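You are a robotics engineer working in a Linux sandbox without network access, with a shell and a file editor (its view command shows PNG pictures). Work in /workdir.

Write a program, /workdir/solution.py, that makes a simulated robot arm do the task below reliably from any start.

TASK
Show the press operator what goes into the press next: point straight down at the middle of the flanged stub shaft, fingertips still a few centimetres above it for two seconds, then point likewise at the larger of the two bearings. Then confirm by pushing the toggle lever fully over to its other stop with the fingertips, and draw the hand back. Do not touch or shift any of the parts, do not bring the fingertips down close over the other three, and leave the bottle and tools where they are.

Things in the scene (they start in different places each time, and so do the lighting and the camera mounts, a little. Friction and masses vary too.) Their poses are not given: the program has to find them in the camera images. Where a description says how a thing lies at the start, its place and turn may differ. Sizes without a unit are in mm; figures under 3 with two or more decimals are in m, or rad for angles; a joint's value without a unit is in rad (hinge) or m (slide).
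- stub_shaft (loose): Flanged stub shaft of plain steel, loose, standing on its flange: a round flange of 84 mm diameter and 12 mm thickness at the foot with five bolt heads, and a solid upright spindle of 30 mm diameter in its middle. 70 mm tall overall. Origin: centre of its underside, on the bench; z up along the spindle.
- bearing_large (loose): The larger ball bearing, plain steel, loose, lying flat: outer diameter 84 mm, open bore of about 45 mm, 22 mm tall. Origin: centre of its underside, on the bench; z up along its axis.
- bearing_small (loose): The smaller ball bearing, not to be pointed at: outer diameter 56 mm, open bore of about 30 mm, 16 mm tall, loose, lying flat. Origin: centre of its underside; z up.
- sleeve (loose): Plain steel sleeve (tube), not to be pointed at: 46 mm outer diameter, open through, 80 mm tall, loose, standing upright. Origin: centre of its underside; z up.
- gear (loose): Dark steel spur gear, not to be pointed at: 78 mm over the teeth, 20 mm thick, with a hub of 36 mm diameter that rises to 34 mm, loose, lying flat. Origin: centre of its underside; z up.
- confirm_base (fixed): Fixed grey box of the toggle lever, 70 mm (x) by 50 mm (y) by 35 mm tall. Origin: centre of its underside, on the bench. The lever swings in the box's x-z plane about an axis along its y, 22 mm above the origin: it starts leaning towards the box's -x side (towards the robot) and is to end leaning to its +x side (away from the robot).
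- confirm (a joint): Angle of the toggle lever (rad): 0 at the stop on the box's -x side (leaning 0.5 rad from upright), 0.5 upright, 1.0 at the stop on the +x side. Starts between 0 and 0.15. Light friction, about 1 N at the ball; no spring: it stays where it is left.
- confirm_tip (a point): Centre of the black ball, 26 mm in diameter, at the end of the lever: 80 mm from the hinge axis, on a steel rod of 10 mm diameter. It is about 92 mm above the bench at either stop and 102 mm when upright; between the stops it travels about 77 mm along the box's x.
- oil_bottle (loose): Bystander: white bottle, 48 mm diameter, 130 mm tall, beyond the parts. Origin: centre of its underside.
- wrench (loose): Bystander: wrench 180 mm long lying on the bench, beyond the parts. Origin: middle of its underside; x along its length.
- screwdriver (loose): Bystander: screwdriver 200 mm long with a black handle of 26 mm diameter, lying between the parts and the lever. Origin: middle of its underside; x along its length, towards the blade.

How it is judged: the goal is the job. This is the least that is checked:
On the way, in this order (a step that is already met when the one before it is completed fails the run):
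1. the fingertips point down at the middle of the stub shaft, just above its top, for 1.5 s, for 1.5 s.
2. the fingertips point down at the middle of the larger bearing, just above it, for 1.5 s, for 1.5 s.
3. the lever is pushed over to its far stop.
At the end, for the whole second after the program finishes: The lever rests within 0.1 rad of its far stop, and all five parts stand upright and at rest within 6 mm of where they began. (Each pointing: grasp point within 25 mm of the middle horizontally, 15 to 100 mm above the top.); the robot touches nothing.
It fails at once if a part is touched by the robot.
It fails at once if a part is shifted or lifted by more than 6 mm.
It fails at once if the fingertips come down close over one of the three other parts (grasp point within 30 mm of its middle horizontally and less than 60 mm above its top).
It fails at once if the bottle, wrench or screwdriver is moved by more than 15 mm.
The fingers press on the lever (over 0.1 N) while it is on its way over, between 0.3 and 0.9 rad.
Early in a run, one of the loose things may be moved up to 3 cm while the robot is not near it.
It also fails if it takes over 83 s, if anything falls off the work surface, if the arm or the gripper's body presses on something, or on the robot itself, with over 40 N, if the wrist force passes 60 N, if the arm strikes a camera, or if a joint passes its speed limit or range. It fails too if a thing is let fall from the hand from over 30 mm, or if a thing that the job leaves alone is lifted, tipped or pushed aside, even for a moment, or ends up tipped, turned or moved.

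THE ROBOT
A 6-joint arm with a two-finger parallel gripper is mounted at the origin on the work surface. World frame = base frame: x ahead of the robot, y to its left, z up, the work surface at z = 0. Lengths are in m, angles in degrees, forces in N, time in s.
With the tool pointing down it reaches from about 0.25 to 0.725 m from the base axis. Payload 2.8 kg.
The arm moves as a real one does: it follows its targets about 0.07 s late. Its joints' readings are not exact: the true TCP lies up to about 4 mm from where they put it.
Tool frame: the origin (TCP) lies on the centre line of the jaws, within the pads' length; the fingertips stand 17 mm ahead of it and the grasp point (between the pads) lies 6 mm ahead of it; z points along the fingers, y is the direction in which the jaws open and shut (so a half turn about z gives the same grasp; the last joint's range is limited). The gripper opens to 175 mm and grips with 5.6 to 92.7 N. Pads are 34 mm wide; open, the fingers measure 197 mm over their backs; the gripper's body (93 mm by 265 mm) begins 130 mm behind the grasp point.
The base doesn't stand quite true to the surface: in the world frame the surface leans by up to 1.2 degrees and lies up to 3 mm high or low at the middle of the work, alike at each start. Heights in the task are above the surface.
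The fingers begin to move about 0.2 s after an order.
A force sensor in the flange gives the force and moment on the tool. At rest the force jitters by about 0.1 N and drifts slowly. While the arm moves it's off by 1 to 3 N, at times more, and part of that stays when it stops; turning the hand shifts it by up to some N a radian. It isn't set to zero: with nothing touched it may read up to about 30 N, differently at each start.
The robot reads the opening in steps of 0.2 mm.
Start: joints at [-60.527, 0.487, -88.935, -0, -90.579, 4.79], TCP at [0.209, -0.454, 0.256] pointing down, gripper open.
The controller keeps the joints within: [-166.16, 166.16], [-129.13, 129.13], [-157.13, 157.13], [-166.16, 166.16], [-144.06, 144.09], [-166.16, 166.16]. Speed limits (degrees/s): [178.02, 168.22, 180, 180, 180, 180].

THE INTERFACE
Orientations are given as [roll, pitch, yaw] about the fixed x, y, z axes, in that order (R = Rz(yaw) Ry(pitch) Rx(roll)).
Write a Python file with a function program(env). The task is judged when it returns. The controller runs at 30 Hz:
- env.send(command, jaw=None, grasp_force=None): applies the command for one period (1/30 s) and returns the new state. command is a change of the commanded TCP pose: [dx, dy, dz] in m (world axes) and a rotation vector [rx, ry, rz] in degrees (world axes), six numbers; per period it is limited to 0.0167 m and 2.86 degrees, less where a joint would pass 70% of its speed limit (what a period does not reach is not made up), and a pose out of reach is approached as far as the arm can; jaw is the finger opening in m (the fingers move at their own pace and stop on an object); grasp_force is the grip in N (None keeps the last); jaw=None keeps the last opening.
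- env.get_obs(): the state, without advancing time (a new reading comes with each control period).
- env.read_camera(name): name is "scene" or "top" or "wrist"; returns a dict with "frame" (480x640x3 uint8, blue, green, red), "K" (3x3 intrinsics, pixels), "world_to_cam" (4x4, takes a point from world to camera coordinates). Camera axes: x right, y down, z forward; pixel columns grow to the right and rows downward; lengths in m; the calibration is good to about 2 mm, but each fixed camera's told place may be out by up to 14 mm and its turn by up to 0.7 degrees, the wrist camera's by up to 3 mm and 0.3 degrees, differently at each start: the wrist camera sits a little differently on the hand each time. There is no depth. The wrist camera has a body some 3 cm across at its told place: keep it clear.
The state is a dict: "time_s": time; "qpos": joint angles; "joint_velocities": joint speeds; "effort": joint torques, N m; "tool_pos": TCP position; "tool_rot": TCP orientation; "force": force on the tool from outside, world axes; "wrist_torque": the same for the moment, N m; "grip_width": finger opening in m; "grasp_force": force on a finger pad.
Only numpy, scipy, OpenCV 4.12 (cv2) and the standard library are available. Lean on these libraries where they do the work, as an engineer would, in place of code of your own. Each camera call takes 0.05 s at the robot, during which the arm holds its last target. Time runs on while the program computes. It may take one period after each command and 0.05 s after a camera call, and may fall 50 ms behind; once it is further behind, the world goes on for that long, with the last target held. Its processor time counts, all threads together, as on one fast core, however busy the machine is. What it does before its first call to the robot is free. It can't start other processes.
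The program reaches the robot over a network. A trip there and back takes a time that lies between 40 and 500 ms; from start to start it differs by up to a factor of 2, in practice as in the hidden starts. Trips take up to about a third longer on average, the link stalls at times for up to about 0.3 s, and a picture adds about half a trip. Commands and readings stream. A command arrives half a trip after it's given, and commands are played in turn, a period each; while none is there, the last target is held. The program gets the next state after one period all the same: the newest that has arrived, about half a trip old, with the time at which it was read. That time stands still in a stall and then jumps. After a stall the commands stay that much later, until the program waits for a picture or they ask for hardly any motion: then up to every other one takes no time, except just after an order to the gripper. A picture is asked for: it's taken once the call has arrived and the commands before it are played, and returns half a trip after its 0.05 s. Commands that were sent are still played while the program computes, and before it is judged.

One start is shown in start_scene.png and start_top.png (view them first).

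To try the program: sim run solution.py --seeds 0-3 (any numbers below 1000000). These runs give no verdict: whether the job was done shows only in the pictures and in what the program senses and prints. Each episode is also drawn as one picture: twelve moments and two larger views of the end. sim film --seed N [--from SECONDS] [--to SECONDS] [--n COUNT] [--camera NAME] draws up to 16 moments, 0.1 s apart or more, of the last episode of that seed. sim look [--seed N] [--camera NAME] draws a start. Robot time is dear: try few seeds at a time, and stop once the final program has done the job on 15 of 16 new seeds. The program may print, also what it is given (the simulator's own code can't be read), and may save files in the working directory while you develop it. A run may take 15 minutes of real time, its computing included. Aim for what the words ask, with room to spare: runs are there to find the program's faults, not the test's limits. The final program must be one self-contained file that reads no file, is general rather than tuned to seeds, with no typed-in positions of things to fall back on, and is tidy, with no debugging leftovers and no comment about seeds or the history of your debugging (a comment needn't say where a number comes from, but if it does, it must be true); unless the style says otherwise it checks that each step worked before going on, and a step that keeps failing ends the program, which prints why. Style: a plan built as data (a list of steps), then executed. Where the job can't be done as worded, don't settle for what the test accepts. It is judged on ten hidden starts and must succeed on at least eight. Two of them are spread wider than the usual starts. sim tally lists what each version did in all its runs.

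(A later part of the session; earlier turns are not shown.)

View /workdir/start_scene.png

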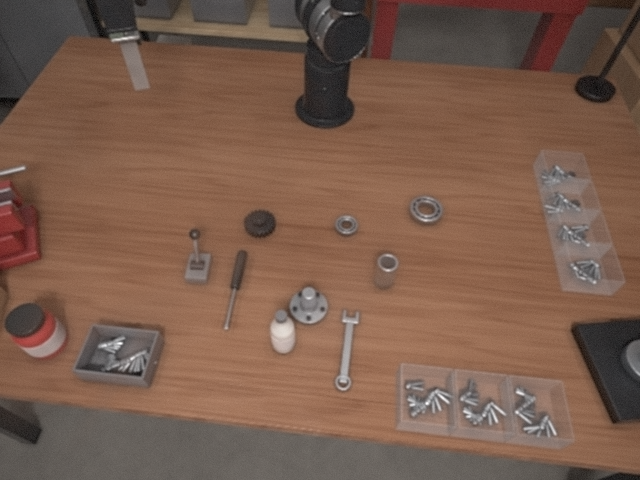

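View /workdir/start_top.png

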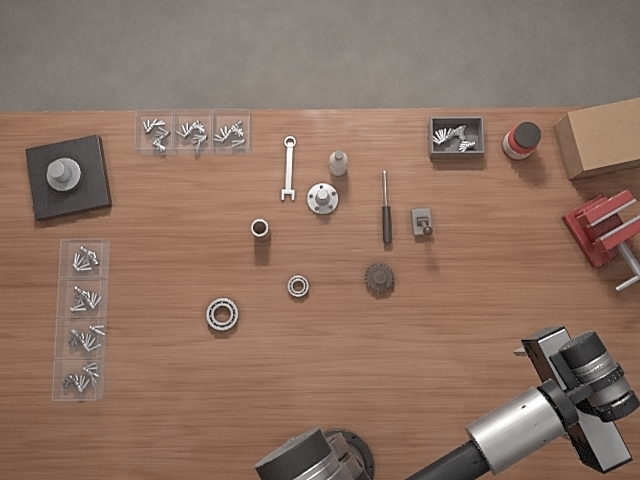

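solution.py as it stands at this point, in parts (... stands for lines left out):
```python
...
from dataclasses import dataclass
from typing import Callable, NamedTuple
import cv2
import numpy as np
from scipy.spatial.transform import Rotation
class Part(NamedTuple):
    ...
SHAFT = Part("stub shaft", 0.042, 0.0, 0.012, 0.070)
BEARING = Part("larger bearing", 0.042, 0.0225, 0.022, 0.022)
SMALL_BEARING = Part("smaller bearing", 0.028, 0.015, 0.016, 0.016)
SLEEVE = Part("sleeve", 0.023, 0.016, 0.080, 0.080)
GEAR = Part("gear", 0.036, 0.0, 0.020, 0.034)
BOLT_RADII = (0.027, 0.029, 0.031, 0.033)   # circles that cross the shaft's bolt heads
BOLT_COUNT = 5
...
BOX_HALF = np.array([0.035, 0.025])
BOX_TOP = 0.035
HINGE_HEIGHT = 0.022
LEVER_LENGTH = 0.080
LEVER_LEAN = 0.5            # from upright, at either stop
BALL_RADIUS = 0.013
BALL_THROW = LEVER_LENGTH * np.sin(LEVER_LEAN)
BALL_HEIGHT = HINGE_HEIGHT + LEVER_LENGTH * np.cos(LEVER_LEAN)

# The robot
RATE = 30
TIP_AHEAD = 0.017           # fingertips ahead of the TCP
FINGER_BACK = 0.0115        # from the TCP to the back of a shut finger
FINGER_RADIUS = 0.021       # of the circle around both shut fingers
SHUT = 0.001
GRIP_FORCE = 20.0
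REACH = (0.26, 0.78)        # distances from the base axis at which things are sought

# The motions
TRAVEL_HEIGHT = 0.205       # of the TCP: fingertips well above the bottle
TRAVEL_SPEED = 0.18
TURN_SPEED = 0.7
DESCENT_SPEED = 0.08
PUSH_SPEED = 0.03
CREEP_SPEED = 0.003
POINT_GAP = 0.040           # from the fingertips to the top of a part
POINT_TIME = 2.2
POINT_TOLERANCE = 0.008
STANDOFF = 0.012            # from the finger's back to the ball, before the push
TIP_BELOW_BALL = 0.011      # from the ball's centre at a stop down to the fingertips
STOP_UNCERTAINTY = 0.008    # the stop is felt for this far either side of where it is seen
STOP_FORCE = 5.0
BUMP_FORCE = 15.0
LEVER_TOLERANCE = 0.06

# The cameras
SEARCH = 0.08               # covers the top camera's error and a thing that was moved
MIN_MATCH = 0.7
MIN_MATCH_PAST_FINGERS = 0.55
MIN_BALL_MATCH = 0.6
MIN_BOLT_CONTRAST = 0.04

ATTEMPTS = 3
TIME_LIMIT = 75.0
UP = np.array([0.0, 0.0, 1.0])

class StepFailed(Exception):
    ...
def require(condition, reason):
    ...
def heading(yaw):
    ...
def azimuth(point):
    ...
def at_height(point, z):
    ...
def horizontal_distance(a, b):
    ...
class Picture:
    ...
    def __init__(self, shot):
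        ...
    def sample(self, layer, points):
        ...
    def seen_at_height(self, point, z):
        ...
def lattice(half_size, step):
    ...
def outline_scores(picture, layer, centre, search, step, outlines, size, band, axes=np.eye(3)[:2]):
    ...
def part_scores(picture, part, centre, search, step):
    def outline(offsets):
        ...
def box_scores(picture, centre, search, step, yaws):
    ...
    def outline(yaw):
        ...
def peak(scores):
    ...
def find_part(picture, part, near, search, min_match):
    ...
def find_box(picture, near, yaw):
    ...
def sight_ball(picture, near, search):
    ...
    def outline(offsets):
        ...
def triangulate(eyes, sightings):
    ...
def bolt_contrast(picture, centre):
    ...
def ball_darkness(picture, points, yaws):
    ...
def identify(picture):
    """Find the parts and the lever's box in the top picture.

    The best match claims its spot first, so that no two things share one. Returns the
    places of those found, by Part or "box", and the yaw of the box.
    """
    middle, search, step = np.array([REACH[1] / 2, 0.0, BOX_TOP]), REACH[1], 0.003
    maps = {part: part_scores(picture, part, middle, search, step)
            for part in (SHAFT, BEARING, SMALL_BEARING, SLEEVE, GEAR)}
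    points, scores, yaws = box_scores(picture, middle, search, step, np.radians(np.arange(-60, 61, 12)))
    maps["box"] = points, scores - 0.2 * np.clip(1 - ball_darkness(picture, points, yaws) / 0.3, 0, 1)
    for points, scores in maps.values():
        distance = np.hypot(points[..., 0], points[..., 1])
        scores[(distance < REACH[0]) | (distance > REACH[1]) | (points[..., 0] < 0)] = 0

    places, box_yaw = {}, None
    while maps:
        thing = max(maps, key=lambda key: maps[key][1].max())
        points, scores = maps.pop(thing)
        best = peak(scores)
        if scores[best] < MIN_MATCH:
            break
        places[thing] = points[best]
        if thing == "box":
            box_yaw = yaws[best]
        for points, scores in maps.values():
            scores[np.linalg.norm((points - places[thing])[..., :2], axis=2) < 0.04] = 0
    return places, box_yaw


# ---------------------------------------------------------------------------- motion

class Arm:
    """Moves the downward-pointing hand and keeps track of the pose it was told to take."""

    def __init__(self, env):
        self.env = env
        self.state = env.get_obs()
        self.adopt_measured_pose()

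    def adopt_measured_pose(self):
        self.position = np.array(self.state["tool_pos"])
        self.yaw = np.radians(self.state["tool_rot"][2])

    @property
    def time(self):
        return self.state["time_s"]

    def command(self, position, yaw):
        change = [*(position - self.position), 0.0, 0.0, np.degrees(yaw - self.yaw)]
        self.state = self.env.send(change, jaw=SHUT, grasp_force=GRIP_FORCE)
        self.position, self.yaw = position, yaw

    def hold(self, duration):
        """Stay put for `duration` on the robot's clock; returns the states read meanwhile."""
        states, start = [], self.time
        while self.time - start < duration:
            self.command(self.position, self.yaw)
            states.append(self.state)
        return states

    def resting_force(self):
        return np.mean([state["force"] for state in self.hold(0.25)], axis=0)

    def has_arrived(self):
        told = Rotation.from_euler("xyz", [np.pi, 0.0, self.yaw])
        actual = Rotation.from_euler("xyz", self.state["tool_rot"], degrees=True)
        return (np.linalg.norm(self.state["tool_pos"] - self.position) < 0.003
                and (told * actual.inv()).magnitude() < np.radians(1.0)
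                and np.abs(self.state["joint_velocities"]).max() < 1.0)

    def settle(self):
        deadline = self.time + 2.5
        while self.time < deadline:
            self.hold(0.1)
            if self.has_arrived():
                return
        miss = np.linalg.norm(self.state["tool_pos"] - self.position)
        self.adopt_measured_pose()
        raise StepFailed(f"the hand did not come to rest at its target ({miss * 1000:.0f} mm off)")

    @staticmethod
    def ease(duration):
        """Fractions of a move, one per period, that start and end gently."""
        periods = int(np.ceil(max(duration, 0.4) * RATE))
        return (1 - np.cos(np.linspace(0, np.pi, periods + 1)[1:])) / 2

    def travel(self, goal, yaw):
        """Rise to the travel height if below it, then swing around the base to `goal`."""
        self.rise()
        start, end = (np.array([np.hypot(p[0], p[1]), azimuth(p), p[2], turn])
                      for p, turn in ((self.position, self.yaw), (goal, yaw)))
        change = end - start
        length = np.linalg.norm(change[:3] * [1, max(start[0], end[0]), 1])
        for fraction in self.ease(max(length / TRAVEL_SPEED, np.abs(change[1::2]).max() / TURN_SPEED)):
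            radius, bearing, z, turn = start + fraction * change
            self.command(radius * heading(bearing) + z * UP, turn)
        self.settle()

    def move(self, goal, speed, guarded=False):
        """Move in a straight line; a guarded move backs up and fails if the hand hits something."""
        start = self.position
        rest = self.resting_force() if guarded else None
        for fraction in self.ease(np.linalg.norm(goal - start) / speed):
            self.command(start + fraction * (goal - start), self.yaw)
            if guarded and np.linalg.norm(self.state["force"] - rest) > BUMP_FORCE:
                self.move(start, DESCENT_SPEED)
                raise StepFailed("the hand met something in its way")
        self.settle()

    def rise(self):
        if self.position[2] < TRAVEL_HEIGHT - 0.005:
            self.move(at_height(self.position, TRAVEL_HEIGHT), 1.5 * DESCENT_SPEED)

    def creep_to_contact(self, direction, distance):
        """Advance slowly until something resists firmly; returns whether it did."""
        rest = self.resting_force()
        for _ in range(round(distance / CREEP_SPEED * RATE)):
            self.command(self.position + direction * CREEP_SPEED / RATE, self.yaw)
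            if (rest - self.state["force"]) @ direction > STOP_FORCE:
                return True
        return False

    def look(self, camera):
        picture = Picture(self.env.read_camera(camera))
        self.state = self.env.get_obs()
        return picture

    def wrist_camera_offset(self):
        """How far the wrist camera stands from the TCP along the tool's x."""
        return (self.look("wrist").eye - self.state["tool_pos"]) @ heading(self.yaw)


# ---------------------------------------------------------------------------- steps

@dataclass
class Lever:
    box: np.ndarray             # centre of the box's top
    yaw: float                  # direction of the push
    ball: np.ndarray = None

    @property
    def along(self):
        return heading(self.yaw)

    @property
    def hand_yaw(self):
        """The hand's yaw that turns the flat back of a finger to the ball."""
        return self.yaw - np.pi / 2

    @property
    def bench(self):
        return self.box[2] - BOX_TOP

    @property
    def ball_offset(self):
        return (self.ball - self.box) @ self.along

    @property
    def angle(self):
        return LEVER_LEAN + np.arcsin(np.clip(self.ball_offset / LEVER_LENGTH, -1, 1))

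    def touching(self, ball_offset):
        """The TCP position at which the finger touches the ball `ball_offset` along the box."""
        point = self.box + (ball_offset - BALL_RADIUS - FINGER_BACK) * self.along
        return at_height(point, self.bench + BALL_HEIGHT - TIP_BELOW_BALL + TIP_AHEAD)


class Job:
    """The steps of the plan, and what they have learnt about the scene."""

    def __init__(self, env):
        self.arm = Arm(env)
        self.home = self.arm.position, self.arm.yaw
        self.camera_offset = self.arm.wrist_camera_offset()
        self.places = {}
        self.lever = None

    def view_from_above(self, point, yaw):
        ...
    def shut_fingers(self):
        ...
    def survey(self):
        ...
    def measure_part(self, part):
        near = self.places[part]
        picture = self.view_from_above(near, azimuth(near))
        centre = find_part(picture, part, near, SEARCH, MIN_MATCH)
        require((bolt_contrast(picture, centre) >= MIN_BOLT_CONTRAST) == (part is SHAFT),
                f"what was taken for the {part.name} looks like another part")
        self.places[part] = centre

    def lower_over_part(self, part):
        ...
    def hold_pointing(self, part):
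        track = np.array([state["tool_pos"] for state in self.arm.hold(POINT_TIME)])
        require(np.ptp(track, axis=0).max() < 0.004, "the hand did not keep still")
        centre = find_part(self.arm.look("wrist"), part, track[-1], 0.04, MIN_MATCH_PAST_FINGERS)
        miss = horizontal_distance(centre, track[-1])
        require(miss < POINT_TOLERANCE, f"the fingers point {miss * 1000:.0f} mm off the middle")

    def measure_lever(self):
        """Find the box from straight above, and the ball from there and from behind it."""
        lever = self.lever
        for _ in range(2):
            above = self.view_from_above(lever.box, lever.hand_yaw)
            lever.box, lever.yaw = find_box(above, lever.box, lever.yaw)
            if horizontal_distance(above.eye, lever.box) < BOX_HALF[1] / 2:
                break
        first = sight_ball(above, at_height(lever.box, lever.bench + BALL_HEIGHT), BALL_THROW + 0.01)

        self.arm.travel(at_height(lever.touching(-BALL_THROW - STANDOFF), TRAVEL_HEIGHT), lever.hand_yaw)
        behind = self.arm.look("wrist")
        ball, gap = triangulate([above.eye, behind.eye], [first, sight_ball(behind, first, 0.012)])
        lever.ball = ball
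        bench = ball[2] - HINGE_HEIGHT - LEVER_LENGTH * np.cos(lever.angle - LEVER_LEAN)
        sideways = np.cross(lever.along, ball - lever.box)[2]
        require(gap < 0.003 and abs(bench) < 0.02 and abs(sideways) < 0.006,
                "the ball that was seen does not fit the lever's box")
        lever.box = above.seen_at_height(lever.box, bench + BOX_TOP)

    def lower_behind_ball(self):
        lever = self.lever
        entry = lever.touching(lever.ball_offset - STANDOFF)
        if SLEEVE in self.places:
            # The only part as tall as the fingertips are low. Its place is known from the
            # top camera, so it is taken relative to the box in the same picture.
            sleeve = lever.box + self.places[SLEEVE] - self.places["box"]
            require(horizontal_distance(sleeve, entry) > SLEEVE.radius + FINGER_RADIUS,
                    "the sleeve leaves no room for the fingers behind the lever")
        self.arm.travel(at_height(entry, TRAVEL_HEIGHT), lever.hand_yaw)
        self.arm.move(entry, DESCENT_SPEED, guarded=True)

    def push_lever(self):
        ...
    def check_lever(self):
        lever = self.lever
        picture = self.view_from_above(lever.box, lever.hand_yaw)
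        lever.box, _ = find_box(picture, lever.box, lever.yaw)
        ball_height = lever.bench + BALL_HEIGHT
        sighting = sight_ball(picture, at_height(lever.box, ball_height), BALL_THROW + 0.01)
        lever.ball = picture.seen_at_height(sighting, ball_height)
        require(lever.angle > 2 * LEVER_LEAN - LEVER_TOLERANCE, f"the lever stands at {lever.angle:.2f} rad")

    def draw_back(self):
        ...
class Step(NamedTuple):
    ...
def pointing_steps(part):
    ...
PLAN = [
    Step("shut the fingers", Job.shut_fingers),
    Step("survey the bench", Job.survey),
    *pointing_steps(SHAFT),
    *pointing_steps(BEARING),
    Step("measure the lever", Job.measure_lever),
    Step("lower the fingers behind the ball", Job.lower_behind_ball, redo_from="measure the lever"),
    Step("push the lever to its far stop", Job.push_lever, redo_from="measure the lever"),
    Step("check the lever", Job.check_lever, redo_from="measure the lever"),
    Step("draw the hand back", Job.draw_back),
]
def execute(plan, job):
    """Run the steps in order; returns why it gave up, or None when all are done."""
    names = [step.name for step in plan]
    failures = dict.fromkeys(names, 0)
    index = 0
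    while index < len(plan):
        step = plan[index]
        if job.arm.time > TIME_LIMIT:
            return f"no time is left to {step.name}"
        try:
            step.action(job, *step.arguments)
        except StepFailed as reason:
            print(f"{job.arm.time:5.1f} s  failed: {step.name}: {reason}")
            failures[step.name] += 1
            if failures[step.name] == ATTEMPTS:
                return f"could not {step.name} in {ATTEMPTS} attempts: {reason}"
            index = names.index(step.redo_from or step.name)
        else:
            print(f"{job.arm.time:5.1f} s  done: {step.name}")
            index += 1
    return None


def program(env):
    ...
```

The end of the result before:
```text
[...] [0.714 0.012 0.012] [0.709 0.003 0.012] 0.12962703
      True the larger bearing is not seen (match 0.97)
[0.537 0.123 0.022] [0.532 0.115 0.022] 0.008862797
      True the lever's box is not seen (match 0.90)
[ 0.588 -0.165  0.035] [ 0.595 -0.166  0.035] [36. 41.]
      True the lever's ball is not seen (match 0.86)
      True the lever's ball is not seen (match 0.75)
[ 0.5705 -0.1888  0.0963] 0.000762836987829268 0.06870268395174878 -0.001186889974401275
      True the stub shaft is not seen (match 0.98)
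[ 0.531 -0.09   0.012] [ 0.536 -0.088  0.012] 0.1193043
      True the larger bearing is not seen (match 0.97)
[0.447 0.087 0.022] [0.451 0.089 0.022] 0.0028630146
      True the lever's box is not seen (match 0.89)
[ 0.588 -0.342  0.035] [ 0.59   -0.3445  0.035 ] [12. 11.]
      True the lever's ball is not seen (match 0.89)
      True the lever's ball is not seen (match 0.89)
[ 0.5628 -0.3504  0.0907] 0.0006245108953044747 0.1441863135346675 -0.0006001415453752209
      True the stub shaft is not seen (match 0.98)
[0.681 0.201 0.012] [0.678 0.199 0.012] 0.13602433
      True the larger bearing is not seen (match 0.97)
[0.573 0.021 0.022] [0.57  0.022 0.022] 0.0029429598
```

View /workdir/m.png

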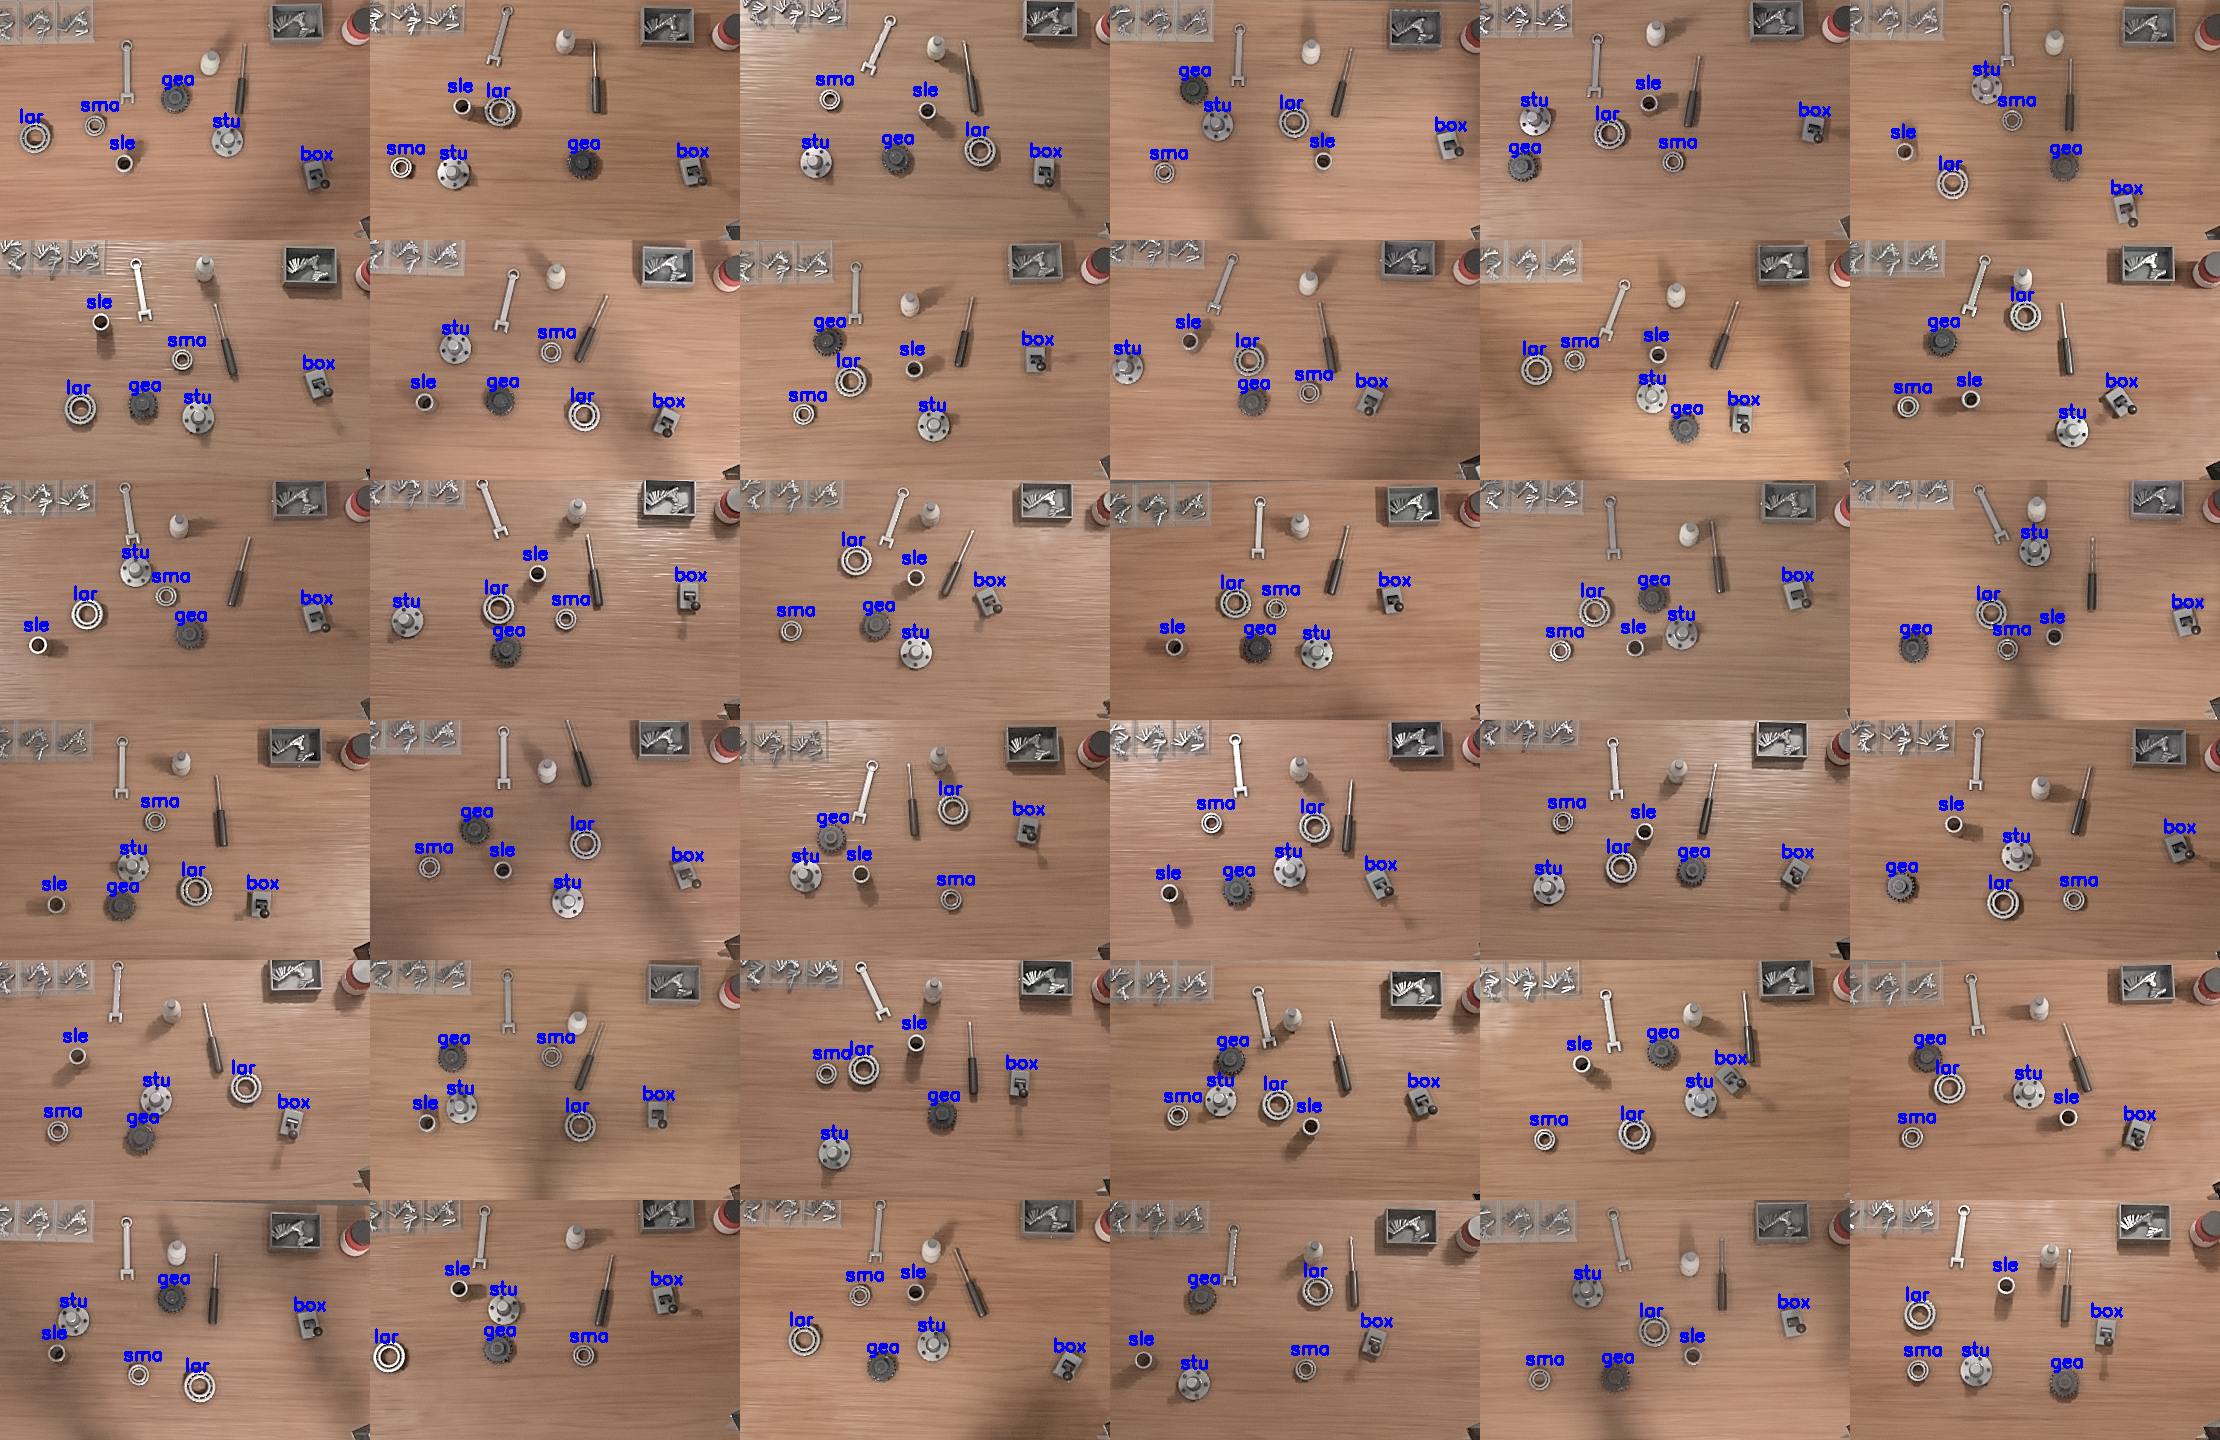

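```bash
cd /workdir; cat > wrap.py <<'E'

import pickle, time as _t
_program=program; _require=require
def require(c,r):
    if any(k in r for k in ("match","mm off","stands at")): print("        .",r)
    _require(c,r)
class _Rec:
    def __init__(s,e): s.e=e; s.st=[]; s.im=[]
    def get_obs(s): return s.e.get_obs()
    def send(s,c,**k):
        o=s.e.send(c,**k); s.st.append((c,o)); return o
    def read_camera(s,n):
        c=s.e.read_camera(n); s.im.append((n,c,s.e.get_obs())); return c
_creep=Arm.creep_to_contact
def _c(self,d,dist):
    p=self.position; self.env.mark=(len(self.env.st),d); r=_creep(self,d,dist)
    print("        . creep %.1f mm"%(1000*np.linalg.norm(self.position-p))); return r
Arm.creep_to_contact=_c
_exec=execute
def execute(p,j):
    r=_exec(p,j); print("        .",j.lever); return r
def program(env):
    r=_Rec(env); r.mark=None
    try: _program(r)
    finally: pickle.dump((r.st,r.im,r.mark),open(f"/workdir/data/run_{_t.time():.0f}.pkl","wb"))
E
cat solution.py wrap.py > dev.py; sim run dev.py --seeds 2-3
```

```text
seed 2: ran (39.99 s, 1.48 s of it while the program computed)
  peaks (forces smoothed over 0.04 s; joint_speed as a share of its limit): {'wrist_N': 7.95, 'joint_speed': 0.24}
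  printed:
      1.9 s  done: shut the fingers
      2.0 s  done: survey the bench
            . the stub shaft is not seen (match 0.98)
      8.0 s  done: measure the stub shaft
      9.9 s  done: lower the fingers over the stub shaft
            . the stub shaft is not seen (match 0.92)
            . the fingers point 1 mm off the middle
     12.3 s  done: point at the stub shaft
            . the larger bearing is not seen (match 0.97)
     14.3 s  done: measure the larger bearing
     17.4 s  done: lower the fingers over the larger bearing
            . the larger bearing is not seen (match 0.86)
            . the fingers point 0 mm off the middle
     19.7 s  done: point at the larger bearing
            . the lever's box is not seen (match 0.90)
            . the lever's ball is not seen (match 0.85)
            . the lever's ball is not seen (match 0.74)
     25.2 s  done: measure the lever
     27.5 s  done: lower the fingers behind the ball
            . creep 8.8 mm
     34.4 s  done: push the lever to its far stop
            . the lever's box is not seen (match 0.90)
            . the lever's ball is not seen (match 0.87)
            . the lever stands at 0.99 rad
     36.5 s  done: check the lever
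     38.6 s  done: draw the hand back
            . Lever(box=array([ 0.46534954, -0.39005034,  0.0291703 ]), yaw=np.float64(0.22689280275926285), ball=array([ 0.50253787, -0.38286791,  0.0863769 ]))
    Job done.
seed 3: ran (42.6 s, 1.57 s of it while the program computed)
  peaks (forces smoothed over 0.04 s; joint_speed as a share of its limit): {'wrist_N': 7.06, 'joint_speed': 0.29}
  printed:
      1.9 s  done: shut the fingers
      2.1 s  done: survey the bench
            . the stub shaft is not seen (match 0.96)
      8.3 s  done: measure the stub shaft
     10.6 s  done: lower the fingers over the stub shaft
            . the stub shaft is not seen (match 0.94)
            . the fingers point 2 mm off the middle
     12.9 s  done: point at the stub shaft
            . the larger bearing is not seen (match 0.97)
     17.0 s  done: measure the larger bearing
     19.9 s  done: lower the fingers over the larger bearing
            . the larger bearing is not seen (match 0.83)
            . the fingers point 2 mm off the middle
     22.3 s  done: point at the larger bearing
            . the lever's box is not seen (match 0.89)
            . the lever's box is not seen (match 0.90)
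            . the lever's ball is not seen (match 0.83)
            . the lever's ball is not seen (match 0.71)
     27.9 s  done: measure the lever
     30.3 s  done: lower the fingers behind the ball
            . creep 8.1 mm
     36.8 s  done: push the lever to its far stop
            . the lever's box is not seen (match 0.89)
            . the lever's ball is not seen (match 0.84)
            . the lever stands at 0.99 rad
     38.9 s  done: check the lever
     41.2 s  done: draw the hand back
            . Lever(box=array([ 0.45049386, -0.31249854,  0.03303701]), yaw=np.float64(-0.03490658503988659), ball=array([ 0.4882737 , -0.31581174,  0.09024362]))
    Job done.
seed 2 drawn, picture: /workdir/pics/film_6_2.png
seed 3 drawn, picture: /workdir/pics/film_6_3.png
2 run
```

View /workdir/pics/film_6_2.png

```bash
cd /workdir; cat > an.py <<'E'
import pickle,glob,numpy as np,cv2,sys
np.set_printoptions(precision=1,suppress=True,linewidth=200)
rows=[]
for f in sorted(glob.glob('data/run_*'))[-int(sys.argv[1]):]:
    st,im,(m,d)=pickle.load(open(f,'rb'))
    P=np.array([o['tool_pos'] for c,o in st]);F=np.array([o['force'] for c,o in st]);C=np.cumsum([c[:3] for c,o in st],axis=0)
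    sl=slice(m-110,m+150,4)
    if len(sys.argv)>2:
        print('cmd',((C[sl]-C[m])@d*1000));print('pos',((P[sl]-P[m])@d*1000));print('F',(F[m-110]-F[sl])@d)
    fr=[c['frame'][100:330,200:440] for n,c,o in im if n=='wrist'][1:]
    fr=fr[:4]+fr[-3:]
    rows.append(np.hstack(fr))
cv2.imwrite('m.png',np.vstack(rows))
E
python3 an.py 2 v; sim film --seed 2 --from 26.5 --to 35 --n 12 --camera wrist
```

View /workdir/m.png

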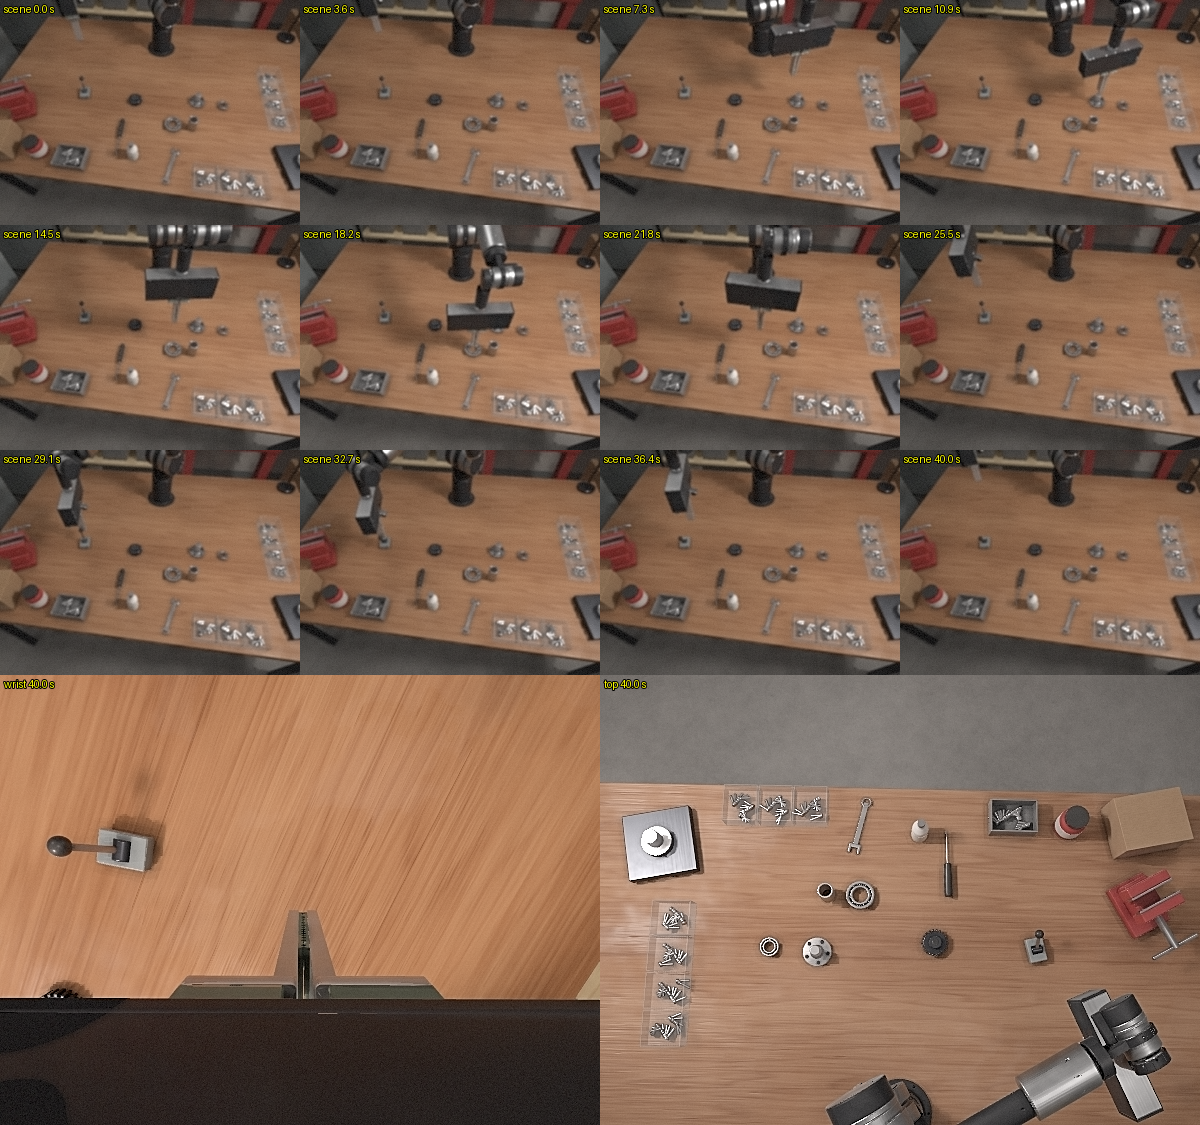

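```text
cmd [-76.8 -76.8 -76.8 -76.8 -76.8 -76.8 -76.8 -76.8 -76.5 -75.3 -73.  -69.8 -65.8 -61.1 -55.8 -50.  -43.9 -37.6 -31.4 -25.4 -19.7 -14.5  -9.9  -6.1  -3.2  -1.1  -0.1   0.    0.    0.    0.3   0.7   1.1
   1.5   1.9   2.3   2.7   3.1   3.5   3.9   4.3   4.7   5.1   5.5   5.9   6.3   6.7   7.1   7.5   7.9   8.3   8.7   7.    1.2  -3.   -3.2  -3.2  -3.2  -3.2  -3.2  -3.2  -3.2  -3.2  -3.2  -3.2]
pos [-76.6 -76.6 -76.7 -76.7 -76.7 -76.7 -76.6 -76.6 -76.7 -76.6 -76.5 -73.5 -71.6 -66.3 -62.5 -57.2 -51.4 -45.3 -39.1 -32.8 -26.8 -21.  -15.5 -10.9  -6.9  -3.7  -1.5  -0.2   0.    0.    0.    0.3   0.8
   1.2   1.6   2.    2.4   2.8   3.2   3.6   4.    4.4   4.8   5.2   5.4   5.8   6.2   6.6   7.    7.4   7.5   7.6   7.7   7.8   5.9  -0.1  -2.6  -2.7  -2.7  -3.6  -3.7  -3.   -2.8  -2.6  -2.6]
F [ 0.   1.  -0.7 -0.4  0.7 -0.2  0.1  0.2 -0.  -0.1  0.2  0.5  0.2  0.2  2.8  1.8  2.   1.1  1.5  0.5  0.1  1.2  1.5  1.8  1.3  1.2  0.5  1.1  1.1  1.3  1.4  1.6  1.1  1.   0.9  1.2  1.   0.9  1.
  1.4  1.   1.   1.7  1.3  1.8  1.7  1.5  2.   1.9  1.4  3.9  5.7  7.4  8.4 -1.2  0.6 -0.4 -0.8 -0.6  0.2 -0.   1.3  0.2 -0.9  0.7]
cmd [-76.5 -76.5 -76.5 -76.5 -76.5 -76.5 -76.5 -76.5 -76.2 -75.  -72.7 -69.6 -65.6 -60.9 -55.6 -49.8 -43.7 -37.5 -31.3 -25.3 -19.6 -14.4  -9.9  -6.1  -3.1  -1.1  -0.1   0.    0.    0.    0.3   0.7   1.1
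   1.5   1.9   2.3   2.7   3.1   3.5   3.9   4.3   4.7   5.1   5.5   5.9   6.3   6.7   7.1   7.5   7.9   7.3   2.1  -3.1  -3.9  -3.9  -3.9  -3.9  -3.9  -3.9  -3.9  -3.9  -3.9  -3.9  -3.9  -3.4]
pos [-76.4 -76.5 -76.6 -76.4 -76.6 -76.5 -76.4 -76.4 -76.4 -76.4 -76.6 -74.3 -70.5 -66.1 -61.5 -55.8 -50.3 -44.4 -38.2 -32.4 -26.  -20.3 -15.4 -10.6  -6.7  -3.6  -1.4  -0.2   0.    0.    0.    0.2   0.8
   1.1   1.5   1.9   2.3   2.7   3.    3.5   3.9   4.3   4.7   5.1   5.5   5.9   6.3   6.5   6.6   6.7   6.7   6.7   4.6  -1.6  -3.5  -3.6  -3.7  -5.2  -4.   -3.6  -3.4  -3.3  -3.3  -3.6  -3.7]
F [ 0.  -0.4 -0.7  0.1 -0.3  0.2 -0.1 -0.7 -0.2 -0.2  0.3 -0.9  0.2 -0.4  2.4  2.3  1.1  1.3  1.4  1.1  0.7  1.4  1.6  0.1  1.4  0.5  0.9  1.2  1.   0.6  1.   1.   1.4  0.9  0.6  0.9  1.1  0.6  0.9
  1.3  0.6  1.2  0.9  1.   0.9  1.5  0.7  2.   3.3  5.3  6.2  7.  -1.   0.8  0.2 -0.6 -1.  -0.4 -0.8 -2.3  0.3 -1.2  0.3  0.3  0.4]
picture: /workdir/pics/part_0_2.png
```

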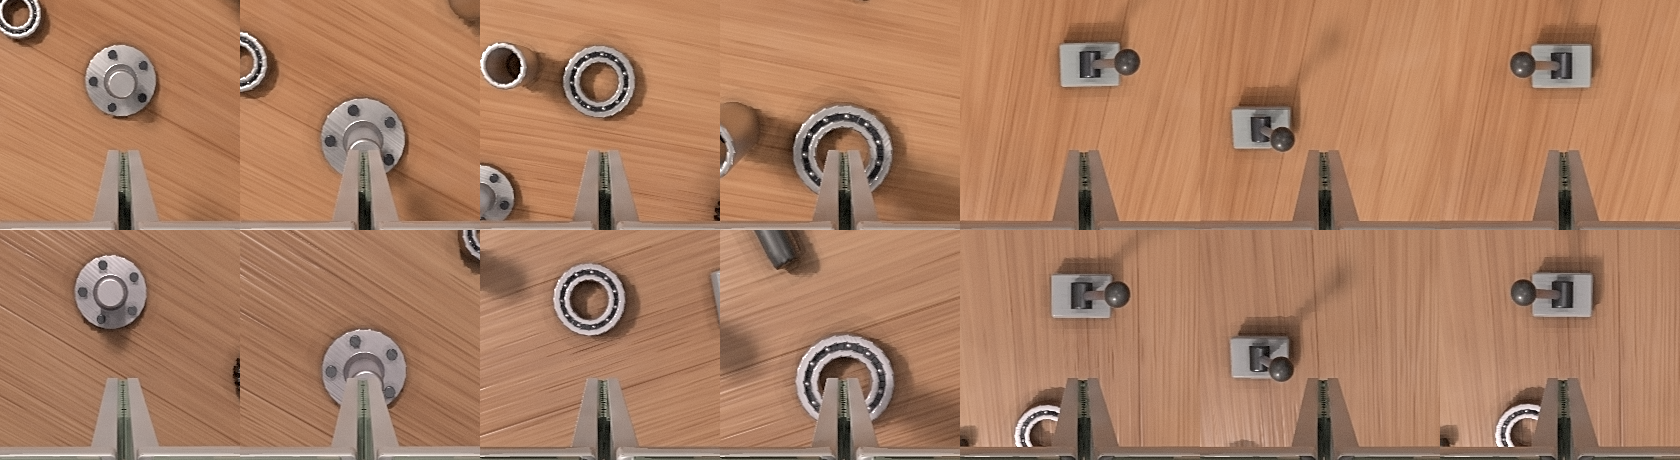

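```bash
cd /workdir; time (for s in $(seq 37 150); do f=$(sim look --seed $s --camera top | awk '{print $2}'); mv $f tops/t$s.png; done); cat > t4.py <<'E'
from solution import *
import pickle,glob,time
np.set_printoptions(precision=3,suppress=True)
d=pickle.load(open(glob.glob('data/probe*')[0],'rb'))
R=[]
for s in range(1,151):
    sh=dict(d['top']);sh['frame']=cv2.imread(f'tops/t{s}.png');p=Picture(sh)
    pl,y=identify(p)
    if len(pl)<6: print('missing',s,[getattr(k,'name',k) for k in pl]); 
    if not all(k in pl for k in ('box',SHAFT,BEARING)): continue
    e=pl['box']-0.075*heading(y)
    near=min((horizontal_distance(e,v),k.name) for k,v in pl.items() if k!='box')
    bc=max(bolt_contrast(p,pl[SHAFT]+[a,b,0]) for a in(-.002,0,.002) for b in(-.002,0,.002))
    R.append((s,np.hypot(*pl[SHAFT][:2]),np.hypot(*pl[BEARING][:2]),np.hypot(*pl['box'][:2]),*pl['box'][:2],np.degrees(y),near[0],bc,horizontal_distance(pl[BEARING],pl.get(SLEEVE,[9,9])),np.degrees(azimuth(pl[SHAFT])),np.degrees(azimuth(pl[BEARING]))))
    if near[0]<0.08: print(s,near)
R=np.array(R)
for i,n in enumerate('rs rb rl lx ly yaw near bolts sleeve azs azb'.split(),1):
    o=R[R[:,i].argsort()];print(n,[(int(r[0]),round(float(r[i]),3)) for r in np.r_[o[:3],o[-3:]]])
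E
python3 t4.py
```

```text
128 (np.float64(0.06699786064929814), 'larger bearing')
rs [(12, 0.401), (127, 0.404), (9, 0.408), (82, 0.729), (10, 0.734), (115, 0.738)]
rb [(111, 0.406), (31, 0.406), (147, 0.424), (15, 0.724), (65, 0.725), (87, 0.729)]
rl [(6, 0.409), (138, 0.429), (127, 0.432), (126, 0.695), (136, 0.703), (91, 0.708)]
lx [(6, 0.342), (127, 0.351), (138, 0.354), (64, 0.627), (32, 0.63), (98, 0.651)]
ly [(79, -0.432), (147, -0.432), (80, -0.429), (43, -0.153), (135, -0.147), (107, -0.141)]
yaw [(23, -36.0), (33, -36.0), (69, -36.0), (75, 48.0), (134, 48.0), (135, 48.0)]
near [(128, 0.067), (107, 0.084), (137, 0.093), (147, 0.42), (140, 0.441), (67, 0.443)]
bolts [(116, 0.091), (70, 0.1), (96, 0.101), (137, 0.176), (111, 0.18), (62, 0.197)]
sleeve [(119, 0.095), (110, 0.096), (147, 0.096), (34, 0.494), (59, 0.525), (38, 0.53)]
azs [(113, -25.916), (137, -25.084), (103, -24.775), (148, 43.79), (116, 45.639), (109, 50.793)]
azb [(38, -25.159), (114, -25.04), (149, -24.749), (69, 44.009), (50, 44.615), (72, 52.339)]

real	4m19.312s
user	0m3.285s
sys	0m0.900s
```

```bash
cd /workdir; python3 - <<'E'
s=open('solution.py').read()
def rep(a,b):
    global s
    assert s.count(a)==1,a
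    s=s.replace(a,b)
rep('''from there and from behind it."""''','''from there and from one side."""''')
rep('''        self.arm.travel(at_height(lever.touching(-BALL_THROW - STANDOFF), TRAVEL_HEIGHT), lever.hand_yaw)
        behind = self.arm.look("wrist")
        ball, gap = triangulate([above.eye, behind.eye], [first, sight_ball(behind, first, 0.012)])
        lever.ball = ball
''','''        aside = self.view_from_above(lever.box - BASELINE * heading(lever.hand_yaw), lever.hand_yaw)
        ball, gap = triangulate([above.eye, aside.eye], [first, sight_ball(aside, first, 0.012)])
        lever.ball = ball
''')
rep('''MIN_MATCH = 0.7
''','''BASELINE = 0.085            # between the two views of the ball
MIN_MATCH = 0.7
''')
rep("MIN_BALL_MATCH = 0.6","MIN_BALL_MATCH = 0.5")
rep('''        if SLEEVE in self.places:
            # The only part as tall as the fingertips are low. Its place is known from the
            # top camera, so it is taken relative to the box in the same picture.
            sleeve = lever.box + self.places[SLEEVE] - self.places["box"]
            require(horizontal_distance(sleeve, entry) > SLEEVE.radius + FINGER_RADIUS,
                    "the sleeve leaves no room for the fingers behind the lever")
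''','''        for part, clearance in KEEP_CLEAR.items():
            if part in self.places:
                # Taken relative to the box, which cancels the top camera's error.
                place = lever.box + self.places[part] - self.places["box"]
                require(horizontal_distance(place, entry) > clearance,
                        f"the {part.name} leaves no room for the fingers behind the lever")
''')
rep('''FINGER_RADIUS = 0.021       # of the circle around both shut fingers
''','')
rep('''LEVER_TOLERANCE = 0.06
''','''LEVER_TOLERANCE = 0.06
KEEP_CLEAR = {SLEEVE: 0.045, GEAR: 0.035}   # of the parts tall enough to matter at the lever
''')
rep('''        self.places[part] = centre
''','''        self.places[part] = centre
        return f"at x {centre[0]:.3f}, y {centre[1]:.3f}"
''')
rep('''mm off the middle")
''','''mm off the middle")
        return f"{miss * 1000:.0f} mm from its middle"
''')
rep('''        lever.box = above.seen_at_height(lever.box, bench + BOX_TOP)
''','''        lever.box = above.seen_at_height(lever.box, bench + BOX_TOP)
        return f"at {lever.angle:.2f} rad"
''')
rep('''f"the lever stands at {lever.angle:.2f} rad")
''','''f"the lever stands at {lever.angle:.2f} rad")
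        return f"at {lever.angle:.2f} rad"
''')
rep("            step.action(job, *step.arguments)","            finding = step.action(job, *step.arguments)")
rep('''done: {step.name}")''','''done: {step.name}" + (f" ({finding})" if finding else ""))''')
rep('''    """The steps of the plan, and what they have learnt about the scene."""''','''    """The steps of the plan, and what they have learnt about the scene.

    A step raises StepFailed if its check fails, and may return a finding for the log.
    """''')
open('solution.py','w').write(s)
w=open('wrap.py').read().replace('("match","mm off","stands at")','("match",)').replace('print("        .",r)','_m.append(r.split()[2][:4]+r[-6:-1])').replace('_program=program','_m=[];_program=program').replace('j.lever)','j.lever,_m); _m.clear()')
open('wrap.py','w').write(w)
E
cat solution.py wrap.py > dev.py; for s in 115 135 6 72; do sim run dev.py --seeds $s; done; python3 an.py 4
```

View /workdir/m.png

```text
seed 115: ran (44.83 s, 1.48 s of it while the program computed)
  peaks (forces smoothed over 0.04 s; joint_speed as a share of its limit): {'wrist_N': 7.08, 'joint_speed': 0.4}
  printed:
      1.9 s  done: shut the fingers
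      2.0 s  done: survey the bench
      9.2 s  done: measure the stub shaft (at x 0.622, y 0.351)
     11.5 s  done: lower the fingers over the stub shaft
     13.9 s  done: point at the stub shaft (2 mm from its middle)
     18.5 s  done: measure the larger bearing (at x 0.460, y -0.094)
     21.3 s  done: lower the fingers over the larger bearing
     23.6 s  done: point at the larger bearing (1 mm from its middle)
     29.1 s  done: measure the lever (at 0.09 rad)
     32.1 s  done: lower the fingers behind the ball
            . creep 7.7 mm
     38.5 s  done: push the lever to its far stop
     40.6 s  done: check the lever (at 1.00 rad)
     43.5 s  done: draw the hand back
            . Lever(box=array([ 0.51398084, -0.22150161,  0.02875523]), yaw=np.float64(-0.03490658503988659), ball=array([ 0.55196797, -0.22383584,  0.08596183])) ['shaf 0.98', 'shaf 0.94', 'bear 0.97', 'bear 0.77', 'box 0.91', 'box 0.90', 'ball 0.80', 'ball 0.86', 'box 0.90', 'ball 0.89']
    Job done.
seed 115 drawn, picture: /workdir/pics/film_7_115.png
1 run
seed 135: ran (43.28 s, 1.5 s of it while the program computed)
  peaks (forces smoothed over 0.04 s; joint_speed as a share of its limit): {'wrist_N': 7.96, 'joint_speed': 0.32}
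  printed:
      1.9 s  done: shut the fingers
      2.1 s  done: survey the bench
      8.5 s  done: measure the stub shaft (at x 0.590, y 0.297)
     10.8 s  done: lower the fingers over the stub shaft
     13.2 s  done: point at the stub shaft (2 mm from its middle)
     16.0 s  done: measure the larger bearing (at x 0.403, y 0.233)
     19.0 s  done: lower the fingers over the larger bearing
     21.3 s  done: point at the larger bearing (1 mm from its middle)
     27.4 s  done: measure the lever (at 0.09 rad)
     30.7 s  done: lower the fingers behind the ball
            . creep 5.8 mm
     36.4 s  done: push the lever to its far stop
     38.6 s  done: check the lever (at 0.98 rad)
     41.9 s  done: draw the hand back
            . Lever(box=array([ 0.61949542, -0.16650799,  0.0320867 ]), yaw=np.float64(0.8028514559173916), ball=array([ 0.64671953, -0.14108664,  0.08929331])) ['shaf 0.98', 'shaf 0.87', 'bear 0.97', 'bear 0.86', 'box 0.91', 'box 0.91', 'ball 0.86', 'ball 0.84', 'box 0.90', 'ball 0.84']
    Job done.
seed 135 drawn, picture: /workdir/pics/film_8_135.png
1 run
seed 6: ran (41.34 s, 1.46 s of it while the program computed)
  peaks (forces smoothed over 0.04 s; joint_speed as a share of its limit): {'wrist_N': 8.29, 'joint_speed': 0.37}
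  printed:
      1.9 s  done: shut the fingers
      2.0 s  done: survey the bench
      8.0 s  done: measure the stub shaft (at x 0.689, y 0.109)
     10.2 s  done: lower the fingers over the stub shaft
     12.6 s  done: point at the stub shaft (1 mm from its middle)
     15.6 s  done: measure the larger bearing (at x 0.430, y 0.194)
     18.5 s  done: lower the fingers over the larger bearing
     20.8 s  done: point at the larger bearing (2 mm from its middle)
     26.0 s  done: measure the lever (at 0.02 rad)
     29.1 s  done: lower the fingers behind the ball
            . creep 7.9 mm
     35.6 s  done: push the lever to its far stop
     37.7 s  done: check the lever (at 1.00 rad)
     40.0 s  done: draw the hand back
            . Lever(box=array([ 0.37250981, -0.25996414,  0.03287418]), yaw=np.float64(0.22689280275926285), ball=array([ 0.41047637, -0.25371907,  0.09008079])) ['shaf 0.97', 'shaf 0.90', 'bear 0.96', 'bear 0.83', 'box 0.90', 'ball 0.89', 'ball 0.89', 'box 0.90', 'ball 0.79']
    Job done.
seed 6 drawn, picture: /workdir/pics/film_9_6.png
1 run
seed 72: ran (44.86 s, 1.51 s of it while the program computed)
  peaks (forces smoothed over 0.04 s; joint_speed as a share of its limit): {'wrist_N': 6.74, 'joint_speed': 0.35}
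  printed:
      2.0 s  done: shut the fingers
      2.1 s  done: survey the bench
      7.5 s  done: measure the stub shaft (at x 0.715, y -0.067)
      9.7 s  done: lower the fingers over the stub shaft
     12.0 s  done: point at the stub shaft (1 mm from its middle)
     17.2 s  done: measure the larger bearing (at x 0.359, y 0.429)
     20.0 s  done: lower the fingers over the larger bearing
     22.4 s  done: point at the larger bearing (2 mm from its middle)
     29.1 s  done: measure the lever (at 0.06 rad)
     32.1 s  done: lower the fingers behind the ball
            . creep 7.9 mm
     38.6 s  done: push the lever to its far stop
     40.5 s  done: check the lever (at 0.99 rad)
     43.5 s  done: draw the hand back
            . Lever(box=array([ 0.55647707, -0.27799888,  0.03422618]), yaw=np.float64(0.22689280275926285), ball=array([ 0.59364406, -0.27074703,  0.09143278])) ['shaf 0.98', 'shaf 0.93', 'bear 0.95', 'bear 0.77', 'box 0.91', 'ball 0.82', 'ball 0.84', 'box 0.90', 'ball 0.88']
    Job done.
seed 72 drawn, picture: /workdir/pics/film_10_72.png
1 run
```

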